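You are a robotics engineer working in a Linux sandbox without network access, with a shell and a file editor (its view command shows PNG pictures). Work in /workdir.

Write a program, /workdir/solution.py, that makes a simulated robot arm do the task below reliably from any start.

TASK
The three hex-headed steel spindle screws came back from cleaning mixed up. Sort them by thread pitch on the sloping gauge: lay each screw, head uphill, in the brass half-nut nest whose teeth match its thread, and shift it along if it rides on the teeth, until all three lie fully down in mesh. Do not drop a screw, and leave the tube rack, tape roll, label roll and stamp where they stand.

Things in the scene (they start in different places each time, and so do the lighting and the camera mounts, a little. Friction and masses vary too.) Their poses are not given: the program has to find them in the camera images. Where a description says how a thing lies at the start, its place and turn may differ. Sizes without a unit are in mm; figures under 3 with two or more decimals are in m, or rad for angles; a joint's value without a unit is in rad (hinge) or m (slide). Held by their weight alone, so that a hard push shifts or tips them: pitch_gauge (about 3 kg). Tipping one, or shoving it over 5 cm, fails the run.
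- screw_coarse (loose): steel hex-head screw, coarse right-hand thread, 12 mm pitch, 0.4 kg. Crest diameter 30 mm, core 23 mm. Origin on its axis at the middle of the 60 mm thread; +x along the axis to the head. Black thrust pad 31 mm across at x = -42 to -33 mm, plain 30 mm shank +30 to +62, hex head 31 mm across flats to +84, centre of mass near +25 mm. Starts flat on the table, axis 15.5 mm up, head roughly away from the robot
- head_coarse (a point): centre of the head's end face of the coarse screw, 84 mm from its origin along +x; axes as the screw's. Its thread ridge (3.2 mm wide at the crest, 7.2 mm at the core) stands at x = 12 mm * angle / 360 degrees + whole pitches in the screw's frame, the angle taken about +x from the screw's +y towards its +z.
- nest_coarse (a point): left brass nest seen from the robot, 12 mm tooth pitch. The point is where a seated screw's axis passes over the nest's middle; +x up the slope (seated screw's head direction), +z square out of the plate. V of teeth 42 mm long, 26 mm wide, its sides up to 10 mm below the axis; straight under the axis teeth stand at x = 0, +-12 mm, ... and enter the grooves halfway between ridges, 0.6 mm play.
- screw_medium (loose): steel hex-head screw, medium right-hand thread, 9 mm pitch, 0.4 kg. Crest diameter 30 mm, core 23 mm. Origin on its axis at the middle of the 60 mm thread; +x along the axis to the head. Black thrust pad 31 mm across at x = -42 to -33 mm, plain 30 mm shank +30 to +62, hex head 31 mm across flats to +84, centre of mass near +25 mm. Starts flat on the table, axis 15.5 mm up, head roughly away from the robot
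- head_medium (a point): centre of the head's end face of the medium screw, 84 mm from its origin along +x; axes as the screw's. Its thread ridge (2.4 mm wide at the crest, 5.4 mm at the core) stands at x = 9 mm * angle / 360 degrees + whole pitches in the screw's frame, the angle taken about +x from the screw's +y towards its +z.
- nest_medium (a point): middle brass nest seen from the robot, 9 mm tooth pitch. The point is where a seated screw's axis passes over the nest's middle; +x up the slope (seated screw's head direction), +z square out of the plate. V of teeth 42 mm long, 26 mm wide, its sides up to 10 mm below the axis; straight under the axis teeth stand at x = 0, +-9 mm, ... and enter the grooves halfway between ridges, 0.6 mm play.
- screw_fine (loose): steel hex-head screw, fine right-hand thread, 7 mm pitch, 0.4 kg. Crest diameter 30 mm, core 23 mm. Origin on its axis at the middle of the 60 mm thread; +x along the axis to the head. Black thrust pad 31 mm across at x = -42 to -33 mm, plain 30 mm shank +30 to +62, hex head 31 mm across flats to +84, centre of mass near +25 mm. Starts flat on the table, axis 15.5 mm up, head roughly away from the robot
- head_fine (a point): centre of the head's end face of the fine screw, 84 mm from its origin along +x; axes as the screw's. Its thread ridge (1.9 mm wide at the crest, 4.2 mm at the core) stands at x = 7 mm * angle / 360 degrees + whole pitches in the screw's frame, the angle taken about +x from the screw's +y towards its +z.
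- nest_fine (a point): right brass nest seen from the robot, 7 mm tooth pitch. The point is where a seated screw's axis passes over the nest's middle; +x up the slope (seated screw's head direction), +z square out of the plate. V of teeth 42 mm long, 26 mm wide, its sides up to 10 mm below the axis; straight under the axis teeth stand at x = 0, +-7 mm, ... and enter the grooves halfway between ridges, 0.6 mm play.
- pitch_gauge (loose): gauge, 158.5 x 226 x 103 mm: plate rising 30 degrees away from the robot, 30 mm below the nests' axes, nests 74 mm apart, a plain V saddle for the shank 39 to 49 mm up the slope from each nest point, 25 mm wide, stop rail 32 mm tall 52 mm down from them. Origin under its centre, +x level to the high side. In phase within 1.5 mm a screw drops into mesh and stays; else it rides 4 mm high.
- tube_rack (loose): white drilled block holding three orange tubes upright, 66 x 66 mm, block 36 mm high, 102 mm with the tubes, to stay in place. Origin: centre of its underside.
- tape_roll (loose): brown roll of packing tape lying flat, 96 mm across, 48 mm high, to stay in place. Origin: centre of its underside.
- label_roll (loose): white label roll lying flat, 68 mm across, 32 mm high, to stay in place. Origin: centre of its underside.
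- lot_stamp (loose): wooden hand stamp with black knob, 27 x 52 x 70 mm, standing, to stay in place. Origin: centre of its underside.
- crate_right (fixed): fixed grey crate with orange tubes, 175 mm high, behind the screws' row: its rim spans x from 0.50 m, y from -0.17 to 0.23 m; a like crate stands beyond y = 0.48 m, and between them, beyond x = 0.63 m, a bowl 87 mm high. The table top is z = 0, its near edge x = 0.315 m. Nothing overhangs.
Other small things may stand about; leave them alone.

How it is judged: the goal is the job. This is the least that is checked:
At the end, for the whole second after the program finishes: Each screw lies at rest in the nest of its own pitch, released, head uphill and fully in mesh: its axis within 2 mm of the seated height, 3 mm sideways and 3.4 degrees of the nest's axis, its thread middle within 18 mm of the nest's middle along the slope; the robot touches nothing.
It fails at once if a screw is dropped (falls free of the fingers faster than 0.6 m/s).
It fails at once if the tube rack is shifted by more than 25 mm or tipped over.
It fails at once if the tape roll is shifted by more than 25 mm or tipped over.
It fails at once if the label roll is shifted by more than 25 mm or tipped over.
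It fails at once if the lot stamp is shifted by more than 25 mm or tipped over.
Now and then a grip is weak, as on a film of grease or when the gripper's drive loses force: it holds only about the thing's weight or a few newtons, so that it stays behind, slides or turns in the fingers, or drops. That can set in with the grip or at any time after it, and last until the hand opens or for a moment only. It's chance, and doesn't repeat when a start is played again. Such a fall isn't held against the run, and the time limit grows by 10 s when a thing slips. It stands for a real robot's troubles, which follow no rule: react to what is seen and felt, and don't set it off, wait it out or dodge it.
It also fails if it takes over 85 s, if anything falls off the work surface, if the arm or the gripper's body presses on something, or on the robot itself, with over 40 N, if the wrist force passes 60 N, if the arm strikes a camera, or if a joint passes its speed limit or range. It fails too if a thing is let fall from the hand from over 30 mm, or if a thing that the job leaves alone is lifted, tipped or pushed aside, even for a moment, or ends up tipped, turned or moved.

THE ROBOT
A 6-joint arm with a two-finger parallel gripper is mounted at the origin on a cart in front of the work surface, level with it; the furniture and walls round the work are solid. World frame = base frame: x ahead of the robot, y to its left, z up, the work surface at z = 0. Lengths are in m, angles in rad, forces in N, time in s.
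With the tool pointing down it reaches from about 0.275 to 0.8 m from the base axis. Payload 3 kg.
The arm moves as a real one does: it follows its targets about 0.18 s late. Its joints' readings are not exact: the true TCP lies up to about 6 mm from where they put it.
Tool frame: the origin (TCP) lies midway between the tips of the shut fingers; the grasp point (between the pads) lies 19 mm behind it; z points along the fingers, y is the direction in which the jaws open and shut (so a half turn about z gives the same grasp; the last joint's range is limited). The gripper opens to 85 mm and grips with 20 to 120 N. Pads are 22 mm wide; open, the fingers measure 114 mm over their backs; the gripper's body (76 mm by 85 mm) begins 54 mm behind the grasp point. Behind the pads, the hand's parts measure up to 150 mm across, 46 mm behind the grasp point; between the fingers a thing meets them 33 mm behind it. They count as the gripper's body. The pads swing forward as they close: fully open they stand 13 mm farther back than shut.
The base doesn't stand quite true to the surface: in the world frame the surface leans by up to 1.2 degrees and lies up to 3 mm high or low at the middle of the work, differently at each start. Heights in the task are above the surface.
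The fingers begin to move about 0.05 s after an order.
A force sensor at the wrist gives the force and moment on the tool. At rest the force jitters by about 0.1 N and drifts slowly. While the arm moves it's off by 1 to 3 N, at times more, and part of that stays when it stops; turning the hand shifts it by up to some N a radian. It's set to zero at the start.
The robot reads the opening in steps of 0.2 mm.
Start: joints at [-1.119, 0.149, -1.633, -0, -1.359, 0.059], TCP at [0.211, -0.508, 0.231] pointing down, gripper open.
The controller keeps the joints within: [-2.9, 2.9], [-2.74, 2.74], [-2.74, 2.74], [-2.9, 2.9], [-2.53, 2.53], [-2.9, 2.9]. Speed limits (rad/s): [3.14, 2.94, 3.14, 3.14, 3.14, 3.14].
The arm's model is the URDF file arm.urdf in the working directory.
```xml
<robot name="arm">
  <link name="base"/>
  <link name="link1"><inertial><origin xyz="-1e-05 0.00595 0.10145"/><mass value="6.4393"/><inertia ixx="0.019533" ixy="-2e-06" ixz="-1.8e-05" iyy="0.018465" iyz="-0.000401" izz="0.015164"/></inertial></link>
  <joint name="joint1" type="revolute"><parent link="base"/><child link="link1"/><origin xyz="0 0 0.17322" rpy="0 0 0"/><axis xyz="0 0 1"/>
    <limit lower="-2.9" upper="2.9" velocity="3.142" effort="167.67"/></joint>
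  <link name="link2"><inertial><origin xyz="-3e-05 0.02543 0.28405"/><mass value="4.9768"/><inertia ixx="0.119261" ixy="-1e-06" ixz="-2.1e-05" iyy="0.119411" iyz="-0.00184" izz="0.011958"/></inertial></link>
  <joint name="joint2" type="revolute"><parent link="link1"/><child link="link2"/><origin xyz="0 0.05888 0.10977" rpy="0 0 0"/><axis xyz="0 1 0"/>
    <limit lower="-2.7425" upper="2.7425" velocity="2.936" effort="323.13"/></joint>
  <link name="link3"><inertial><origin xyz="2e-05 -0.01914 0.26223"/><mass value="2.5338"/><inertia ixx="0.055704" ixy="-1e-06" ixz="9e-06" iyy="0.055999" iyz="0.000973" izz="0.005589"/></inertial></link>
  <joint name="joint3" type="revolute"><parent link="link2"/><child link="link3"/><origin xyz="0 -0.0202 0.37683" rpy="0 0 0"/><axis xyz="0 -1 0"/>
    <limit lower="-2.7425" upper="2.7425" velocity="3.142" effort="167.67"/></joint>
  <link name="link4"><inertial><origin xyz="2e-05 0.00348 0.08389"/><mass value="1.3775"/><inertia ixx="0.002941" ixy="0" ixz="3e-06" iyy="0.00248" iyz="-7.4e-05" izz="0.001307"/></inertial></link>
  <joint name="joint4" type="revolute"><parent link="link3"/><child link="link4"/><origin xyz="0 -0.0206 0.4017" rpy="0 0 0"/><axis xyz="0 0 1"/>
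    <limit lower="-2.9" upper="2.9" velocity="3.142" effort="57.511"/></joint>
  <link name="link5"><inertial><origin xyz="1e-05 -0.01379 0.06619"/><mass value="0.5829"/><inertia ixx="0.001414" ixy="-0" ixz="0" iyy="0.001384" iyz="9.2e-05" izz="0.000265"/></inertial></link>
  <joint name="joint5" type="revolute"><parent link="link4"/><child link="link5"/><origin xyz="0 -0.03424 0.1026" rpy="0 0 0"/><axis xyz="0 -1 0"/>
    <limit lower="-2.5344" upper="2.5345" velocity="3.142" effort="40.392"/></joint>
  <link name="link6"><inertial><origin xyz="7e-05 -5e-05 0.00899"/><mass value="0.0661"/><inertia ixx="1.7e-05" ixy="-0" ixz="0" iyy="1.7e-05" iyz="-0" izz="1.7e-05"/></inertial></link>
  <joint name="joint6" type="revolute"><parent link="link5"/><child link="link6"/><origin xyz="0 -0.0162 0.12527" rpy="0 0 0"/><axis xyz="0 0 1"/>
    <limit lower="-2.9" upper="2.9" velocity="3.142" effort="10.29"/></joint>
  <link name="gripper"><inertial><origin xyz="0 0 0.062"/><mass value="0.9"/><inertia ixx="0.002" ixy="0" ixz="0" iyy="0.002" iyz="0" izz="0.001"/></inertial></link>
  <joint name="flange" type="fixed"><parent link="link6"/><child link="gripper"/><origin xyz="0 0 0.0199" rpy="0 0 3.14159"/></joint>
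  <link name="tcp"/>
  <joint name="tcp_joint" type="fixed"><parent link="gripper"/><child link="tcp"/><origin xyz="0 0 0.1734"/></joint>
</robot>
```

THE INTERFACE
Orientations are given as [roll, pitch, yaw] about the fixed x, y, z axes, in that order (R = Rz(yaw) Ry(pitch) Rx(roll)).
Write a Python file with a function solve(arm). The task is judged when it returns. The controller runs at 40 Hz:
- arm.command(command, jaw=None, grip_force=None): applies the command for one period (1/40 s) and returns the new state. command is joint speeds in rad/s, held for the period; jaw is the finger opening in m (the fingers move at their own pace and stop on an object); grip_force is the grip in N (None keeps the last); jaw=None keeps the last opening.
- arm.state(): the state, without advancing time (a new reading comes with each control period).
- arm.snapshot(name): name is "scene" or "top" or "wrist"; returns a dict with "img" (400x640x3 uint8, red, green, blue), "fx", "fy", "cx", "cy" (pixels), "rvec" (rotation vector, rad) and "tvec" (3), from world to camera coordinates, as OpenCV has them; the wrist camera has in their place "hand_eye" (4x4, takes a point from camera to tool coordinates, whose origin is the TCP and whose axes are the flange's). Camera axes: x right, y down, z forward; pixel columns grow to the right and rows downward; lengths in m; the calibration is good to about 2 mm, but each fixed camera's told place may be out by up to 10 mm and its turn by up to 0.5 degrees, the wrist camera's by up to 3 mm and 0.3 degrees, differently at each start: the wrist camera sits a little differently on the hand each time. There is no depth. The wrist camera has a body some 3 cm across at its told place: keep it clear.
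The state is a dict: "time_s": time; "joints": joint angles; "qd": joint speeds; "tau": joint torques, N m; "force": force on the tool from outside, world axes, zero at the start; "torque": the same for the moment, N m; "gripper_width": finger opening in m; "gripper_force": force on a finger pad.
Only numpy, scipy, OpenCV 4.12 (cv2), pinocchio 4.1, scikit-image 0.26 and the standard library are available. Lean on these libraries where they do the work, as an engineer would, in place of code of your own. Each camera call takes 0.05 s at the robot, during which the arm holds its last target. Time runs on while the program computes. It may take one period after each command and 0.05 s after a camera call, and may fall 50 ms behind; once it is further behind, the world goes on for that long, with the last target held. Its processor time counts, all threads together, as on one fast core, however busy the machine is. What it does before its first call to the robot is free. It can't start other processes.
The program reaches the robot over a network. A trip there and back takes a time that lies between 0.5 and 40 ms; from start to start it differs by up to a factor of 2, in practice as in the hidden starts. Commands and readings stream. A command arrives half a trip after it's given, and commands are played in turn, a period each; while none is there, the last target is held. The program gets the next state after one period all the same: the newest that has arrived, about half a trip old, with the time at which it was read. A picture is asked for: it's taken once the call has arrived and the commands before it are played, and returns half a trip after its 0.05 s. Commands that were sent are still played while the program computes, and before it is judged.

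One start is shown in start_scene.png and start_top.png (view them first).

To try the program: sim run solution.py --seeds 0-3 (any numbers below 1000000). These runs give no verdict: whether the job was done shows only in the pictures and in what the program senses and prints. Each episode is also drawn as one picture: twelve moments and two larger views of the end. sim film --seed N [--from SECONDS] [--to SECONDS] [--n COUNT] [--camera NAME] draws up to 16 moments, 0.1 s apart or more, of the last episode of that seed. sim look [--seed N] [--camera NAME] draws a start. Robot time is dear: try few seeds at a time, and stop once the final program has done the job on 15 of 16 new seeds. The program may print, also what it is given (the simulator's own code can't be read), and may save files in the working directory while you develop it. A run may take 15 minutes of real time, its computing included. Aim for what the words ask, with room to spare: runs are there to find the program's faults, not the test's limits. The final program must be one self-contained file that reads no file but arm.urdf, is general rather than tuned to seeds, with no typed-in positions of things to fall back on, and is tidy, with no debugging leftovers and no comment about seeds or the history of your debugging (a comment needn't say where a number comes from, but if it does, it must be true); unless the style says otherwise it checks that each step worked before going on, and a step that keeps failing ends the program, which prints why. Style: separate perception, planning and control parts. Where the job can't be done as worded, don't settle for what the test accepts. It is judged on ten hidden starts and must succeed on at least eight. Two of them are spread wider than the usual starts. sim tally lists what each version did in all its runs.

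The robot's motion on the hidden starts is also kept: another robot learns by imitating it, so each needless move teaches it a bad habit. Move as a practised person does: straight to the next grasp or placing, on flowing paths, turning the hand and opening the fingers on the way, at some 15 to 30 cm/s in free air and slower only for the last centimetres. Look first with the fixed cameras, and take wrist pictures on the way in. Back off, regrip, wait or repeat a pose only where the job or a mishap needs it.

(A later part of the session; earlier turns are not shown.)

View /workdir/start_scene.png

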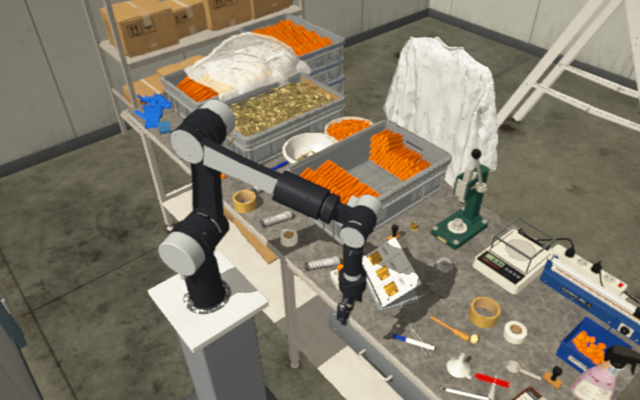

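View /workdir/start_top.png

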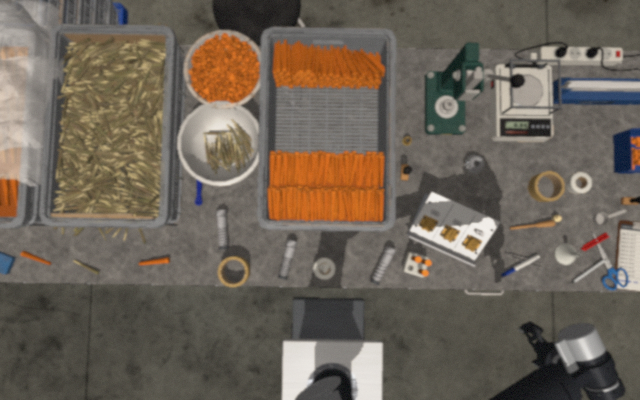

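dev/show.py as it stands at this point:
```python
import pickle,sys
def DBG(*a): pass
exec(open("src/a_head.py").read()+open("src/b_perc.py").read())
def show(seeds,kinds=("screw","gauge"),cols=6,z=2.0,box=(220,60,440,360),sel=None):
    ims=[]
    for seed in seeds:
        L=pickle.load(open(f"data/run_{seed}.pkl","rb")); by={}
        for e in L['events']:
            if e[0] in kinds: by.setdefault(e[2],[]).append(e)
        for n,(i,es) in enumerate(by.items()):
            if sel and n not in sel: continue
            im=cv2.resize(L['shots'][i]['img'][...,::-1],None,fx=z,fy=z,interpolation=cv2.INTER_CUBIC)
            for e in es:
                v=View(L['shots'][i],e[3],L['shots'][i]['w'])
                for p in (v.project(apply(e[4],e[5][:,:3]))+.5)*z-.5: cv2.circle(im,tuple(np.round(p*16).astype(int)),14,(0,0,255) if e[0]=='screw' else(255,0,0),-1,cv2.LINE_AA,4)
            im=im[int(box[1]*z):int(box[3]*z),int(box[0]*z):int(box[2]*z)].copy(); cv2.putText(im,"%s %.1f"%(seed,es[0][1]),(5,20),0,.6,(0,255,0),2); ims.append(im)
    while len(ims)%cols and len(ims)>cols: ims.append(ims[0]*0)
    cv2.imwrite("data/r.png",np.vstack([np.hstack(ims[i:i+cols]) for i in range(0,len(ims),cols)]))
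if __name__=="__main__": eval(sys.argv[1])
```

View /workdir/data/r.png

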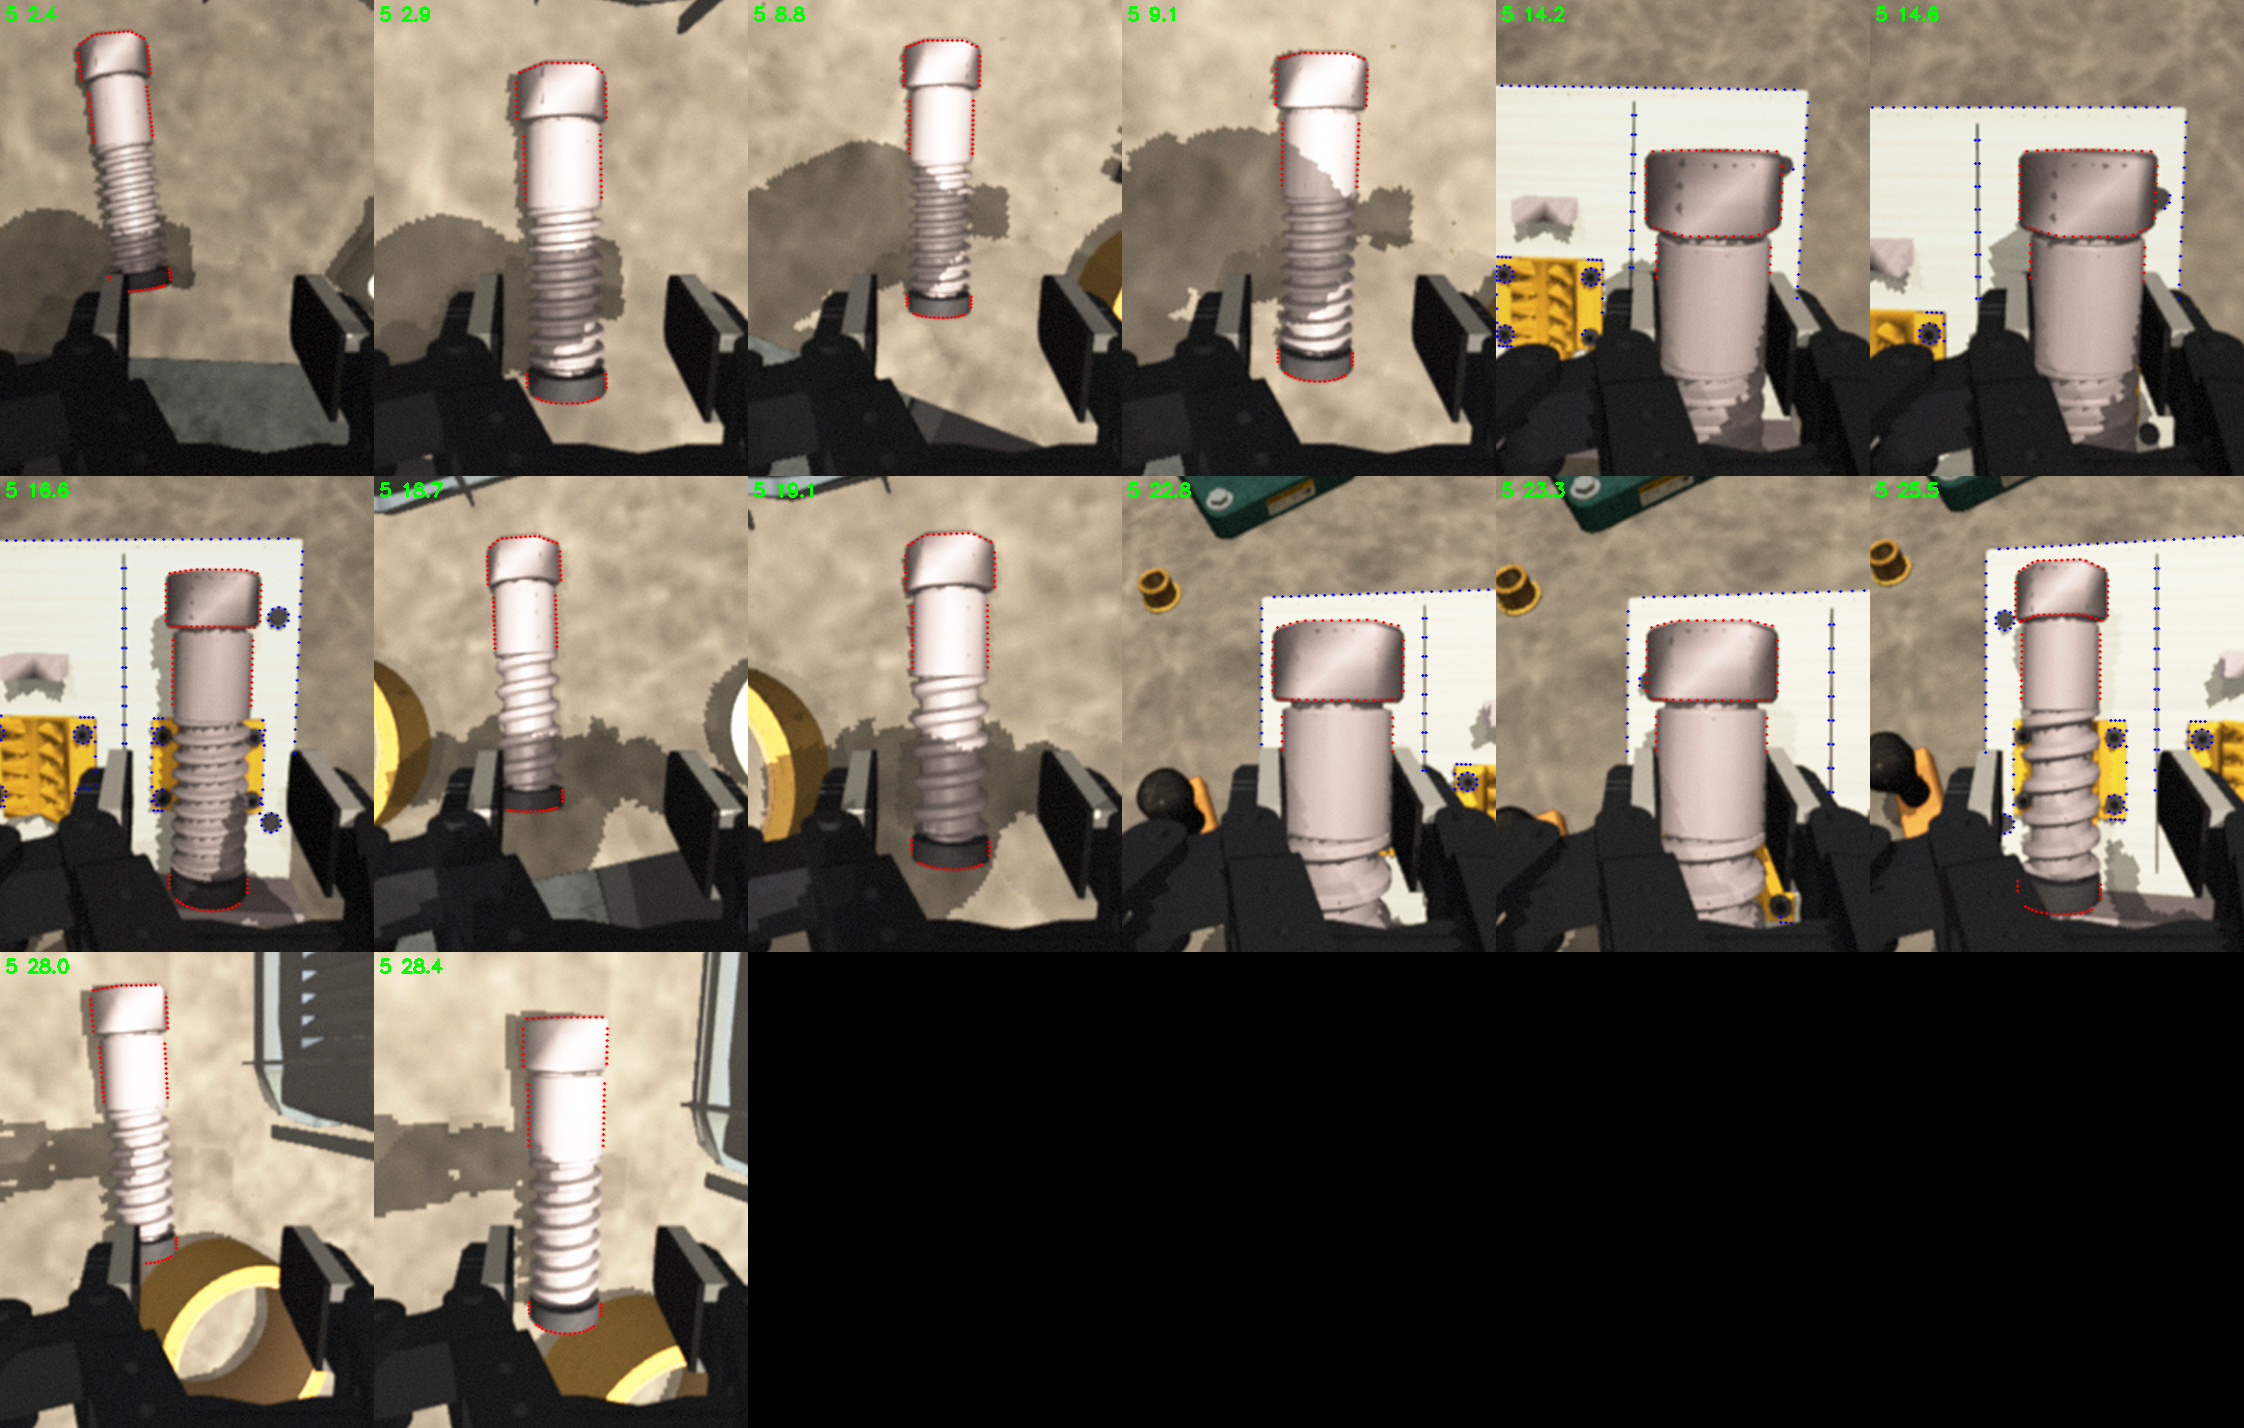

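```bash
cd /workdir; cat data/run_2.txt | sed -n 8,45p; python - <<'E'
import pickle,numpy as np,cv2
np.set_printoptions(linewidth=200,suppress=True,precision=2)
L=pickle.load(open('data/run_2.pkl','rb'))
for s in L['states'][::6]:
    if s['time_s']>3.9: print("%.2f"%s['time_s'],s['joints'],s['force'],round(s['gripper_width']*1e3,1),round(s['gripper_force']))
ims=[]
for k in (1,2,3,5,12):
    L=pickle.load(open(f'data/run_{k}.pkl','rb')); s=L['shots'][0]; print(k,s['hand_eye'][:3,3]*1e3,s['fx'],s['w']); ims.append(s['img'][...,::-1])
ims.append(L['shots'][3]['img'][...,::-1])
cv2.imwrite('data/r2.png',np.vstack([np.hstack(ims[:3]),np.hstack(ims[3:])]))
E
python dev/show.py "show([2,12],z=1.7,box=(230,70,450,350),cols=7)"
```

View /workdir/data/r2.png

View /workdir/pics/film_16_2.png

View /workdir/pics/film_18_12.png

```text
  2.77  3.75 waves  12:0.08@0.21 9:0.61@-0.12 7:0.02@2.32
  4.04  3.82 grip   w=27.7 f=60 F=[-1.2  0.9  0.5] [ -26.5    0.4  -19.1 | -176.0 -26.0   0.1]
  4.04  3.84 roll   8 room=17.9
  4.04  3.93 route  12 0.008
  6.36  4.17 screw  [ 463.8 -324.3  108.8 |  11.3 -28.9 -37.0] n=58 m=0.83
  6.36  4.17 held   [ -31.2    0.6  -20.3 | -176.0 -26.0   0.1]
  6.36  4.24 gauge  [ 503.4 -347.8   67.8 |   1.6 -29.6 -38.3] n=194 m=0.94
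  6.80  4.32 screw  [ 488.7 -343.2   86.5 |  13.0 -29.7 -38.3] n=58 m=0.90
  6.80  4.32 held   [ -31.3    0.6  -20.3 | -176.0 -25.9   0.1]
  6.80  4.33 gauge  [ 503.6 -347.7   68.9 |   1.5 -29.5 -38.3] n=154 m=0.95
  7.64  4.40 lower  1.996 [-0.11988674 -0.24099903  0.42367096] 11.822
  7.64  4.40 seat   h=2.0 at [  -1.7    1.5    1.4 |  12.0  -0.0   0.1] wanted [  -1.8   -0.0    0.0 |  12.0   0.0   0.0]
  8.79  4.48 lower  3.219 [0.71481544 0.7203732  0.99077663] 7.066
  8.79  4.48 seat   h=3.2 at [  -3.9   -0.5    2.6 |  12.1  -0.2  -0.0] wanted [  -1.8   -0.0    0.0 |  12.0   0.0   0.0]
  9.97  4.55 lower  4.275 [-0.28202093 -0.90928866  0.85067731] 15.821
  9.97  4.55 seat   h=4.3 at [   1.7    0.3    3.2 |  11.9  -0.1   0.0] wanted [  -1.8   -0.0    0.0 |  12.0   0.0   0.0]
 11.09  4.62 lower  3.905 [0.85801617 0.78332791 0.92730185] 3.694
 11.09  4.62 seat   h=3.9 at [  -3.3    1.2    3.0 |  12.1  -0.0   0.1] wanted [  -1.8   -0.0    0.0 |  12.0   0.0   0.0]
 11.89  4.69 gauge  [ 502.2 -346.2   70.1 |   1.4 -29.3 -38.4] n=301 m=0.94
 11.89  4.73 screw  [ 498.4 -343.6   69.2 |  14.4 -29.9 -38.3] n=93 m=0.81
 11.89  4.73 check  [  -4.4   -0.2    1.5 |  13.0  -0.6   0.1] p=9 ridge=-0.12 wave=0.47 e=-0.70 mesh=True
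 11.89  4.75 grasp  x=36 lean=12 roll=0 d=9.0 w=46 room=17.2
 11.89  4.76 route  1 0.017
 12.21  4.79 grasp  x=36 lean=12 roll=0 d=9.0 w=46 room=17.2
 12.21  4.80 route  1 0.020
 12.21  4.82 grasp  x=36 lean=12 roll=0 d=9.0 w=46 room=17.2
 12.21  4.83 route  1 0.020
 12.21  4.86 grasp  x=36 lean=12 roll=0 d=9.0 w=46 room=17.2
 12.21  4.87 route  1 0.020
 12.21  4.89 grasp  x=36 lean=12 roll=0 d=9.0 w=46 room=17.2
 12.21  4.90 route  1 0.020
3.92 [-0.24  0.03 -2.44 -0.63 -0.29  0.81] [0.14 2.45 2.41] 34.0 1
4.07 [-0.24  0.03 -2.44 -0.63 -0.29  0.81] [-1.11  0.91  0.5 ] 27.7 60
4.22 [-0.24  0.03 -2.44 -0.63 -0.29  0.81] [-0.66  1.    0.49] 27.7 60
4.37 [-0.24  0.02 -2.43 -0.58 -0.32  0.75] [-0.82  0.69 -5.84] 27.7 59
4.58 [-0.24 -0.09 -2.42 -0.44 -0.42  0.61] [-0.41  0.45 -3.67] 27.7 59
4.73 [-0.24 -0.16 -2.41 -0.38 -0.48  0.55] [ 1.24  0.99 -4.22] 27.7 59
4.88 [-0.26 -0.25 -2.41 -0.32 -0.54  0.47] [ 0.98  0.51 -4.1 ] 27.7 59
5.03 [-0.3  -0.35 -2.41 -0.25 -0.58  0.38] [ 0.27  1.22 -3.33] 27.7 59
5.18 [-0.38 -0.39 -2.41 -0.18 -0.51  0.3 ] [-0.35  0.54 -3.06] 27.7 59
5.33 [-0.45 -0.36 -2.42 -0.09 -0.35  0.19] [-0.43  0.53 -4.  ] 27.7 59
5.48 [-0.51 -0.29 -2.42  0.09 -0.2   0.  ] [-0.85  0.59 -4.83] 27.7 59
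5.63 [-0.55 -0.24 -2.4   0.37 -0.14 -0.28] [-0.51  0.39 -4.38] 27.7 59
5.78 [-0.59 -0.21 -2.37  0.67 -0.12 -0.6 ] [-0.41  0.97 -3.54] 27.7 59
5.93 [-0.64 -0.18 -2.35  0.97 -0.13 -0.92] [-0.8  -0.43 -4.1 ] 27.7 59
6.08 [-0.68 -0.15 -2.33  1.26 -0.15 -1.24] [-0.73  1.02 -3.93] 27.7 59
6.23 [-0.73 -0.11 -2.32  1.55 -0.18 -1.56] [-0.31  0.58 -3.76] 27.7 59
6.45 [-0.8  -0.02 -2.3   1.94 -0.26 -1.98] [ 0.1   0.42 -3.86] 27.5 60
6.60 [-0.81  0.03 -2.29  2.04 -0.28 -2.09] [-1.55  0.21 -4.8 ] 27.5 60
6.75 [-0.81  0.07 -2.26  2.07 -0.29 -2.11] [ 0.53  0.65 -3.55] 27.5 60
6.97 [-0.81  0.12 -2.23  2.12 -0.31 -2.16] [-0.23  0.52 -4.2 ] 27.5 60
7.12 [-0.81  0.13 -2.23  2.15 -0.31 -2.18] [-0.31  0.66 -3.83] 27.5 60
7.27 [-0.81  0.15 -2.22  2.17 -0.32 -2.2 ] [-0.69  0.48 -3.57] 27.5 60
7.42 [-0.81  0.16 -2.22  2.18 -0.32 -2.22] [-1.16  1.15 -4.02] 27.5 61
7.57 [-0.81  0.16 -2.22  2.19 -0.33 -2.23] [-4.14  1.01 -1.83] 27.5 61
7.72 [-0.81  0.17 -2.22  2.2  -0.33 -2.23] [-8.19  2.21  0.39] 27.5 61
7.87 [-0.81  0.16 -2.22  2.19 -0.33 -2.22] [-6.14 -1.4  -1.4 ] 27.5 61
8.02 [-0.81  0.16 -2.22  2.18 -0.33 -2.21] [-4.81  2.85 -5.17] 27.5 61
8.17 [-0.81  0.15 -2.22  2.17 -0.33 -2.21] [-0.78  0.54 -4.15] 27.5 60
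8.32 [-0.81  0.15 -2.22  2.17 -0.33 -2.21] [-0.35  0.56 -3.89] 27.5 60
8.47 [-0.81  0.15 -2.23  2.17 -0.33 -2.22] [ 0.08  0.48 -4.36] 27.5 60
8.62 [-0.81  0.15 -2.23  2.19 -0.33 -2.23] [-0.55  0.08 -4.13] 27.5 60
8.77 [-0.81  0.16 -2.22  2.2  -0.33 -2.24] [ 3.85 -7.35  8.45] 27.5 61
8.92 [-0.81  0.16 -2.22  2.2  -0.34 -2.23] [ 4.32 -6.9   7.73] 27.5 61
9.07 [-0.81  0.15 -2.22  2.18 -0.33 -2.21] [-0.06  0.5  -3.76] 27.5 60
9.22 [-0.81  0.15 -2.22  2.16 -0.32 -2.19] [ 0.85 -0.02 -3.04] 27.5 60
9.37 [-0.81  0.14 -2.22  2.15 -0.32 -2.18] [-0.64  0.92 -4.11] 27.5 60
9.52 [-0.81  0.14 -2.22  2.15 -0.31 -2.18] [-0.6   0.16 -3.94] 27.5 60
9.67 [-0.81  0.14 -2.22  2.15 -0.31 -2.19] [-0.39  1.   -3.68] 27.5 60
9.82 [-0.81  0.15 -2.21  2.17 -0.31 -2.21] [-0.56  0.26 -4.27] 27.5 60
9.97 [-0.81  0.16 -2.21  2.18 -0.32 -2.22] [-11.69  -1.05   9.51] 27.5 62
10.12 [-0.81  0.16 -2.21  2.18 -0.32 -2.22] [-11.96  -2.01   9.13] 27.5 62
10.27 [-0.81  0.15 -2.21  2.16 -0.32 -2.19] [ 0.36  0.02 -3.72] 27.5 60
10.42 [-0.81  0.14 -2.22  2.15 -0.32 -2.19] [-0.61  0.59 -3.89] 27.5 60
10.57 [-0.81  0.14 -2.22  2.15 -0.32 -2.18] [-0.58  0.46 -4.24] 27.5 60
10.72 [-0.81  0.14 -2.22  2.15 -0.32 -2.19] [ 0.11  0.96 -4.11] 27.5 60
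10.87 [-0.81  0.14 -2.22  2.17 -0.32 -2.21] [-0.72  0.19 -4.03] 27.5 60
11.02 [-0.81  0.15 -2.22  2.18 -0.33 -2.22] [ 2.68 -5.74  5.34] 27.5 60
11.17 [-0.81  0.16 -2.22  2.18 -0.33 -2.22] [ 2.   -2.84  2.16] 29.1 20
11.32 [-0.81  0.16 -2.22  2.18 -0.33 -2.22] [-0.5   0.48  1.16] 44.0 0
11.47 [-0.81  0.16 -2.22  2.17 -0.33 -2.21] [ 0.27 -0.16  0.31] 44.0 0
11.62 [-0.82  0.11 -2.25  2.12 -0.33 -2.16] [ 0.21  0.55 -0.18] 44.0 0
11.77 [-0.83  0.02 -2.32  2.03 -0.32 -2.07] [-0.3   0.69  0.94] 44.0 0
11.98 [-0.83 -0.14 -2.41  1.82 -0.3  -1.86] [-1.5   1.37  1.22] 44.0 0
12.13 [-0.83 -0.22 -2.45  1.71 -0.29 -1.74] [-0.34  0.9   0.18] 44.0 0
1 [  70.62  -17.17 -140.77] 318.80657205889094 0.085425
2 [  70.62  -17.18 -140.77] 318.80657205889094 0.085425
3 [  70.62  -17.17 -140.77] 318.80657205889094 0.085425
5 [  70.62  -17.18 -140.77] 318.80657205889094 0.085425
12 [  70.62  -17.17 -140.77] 318.80657205889094 0.085425
```

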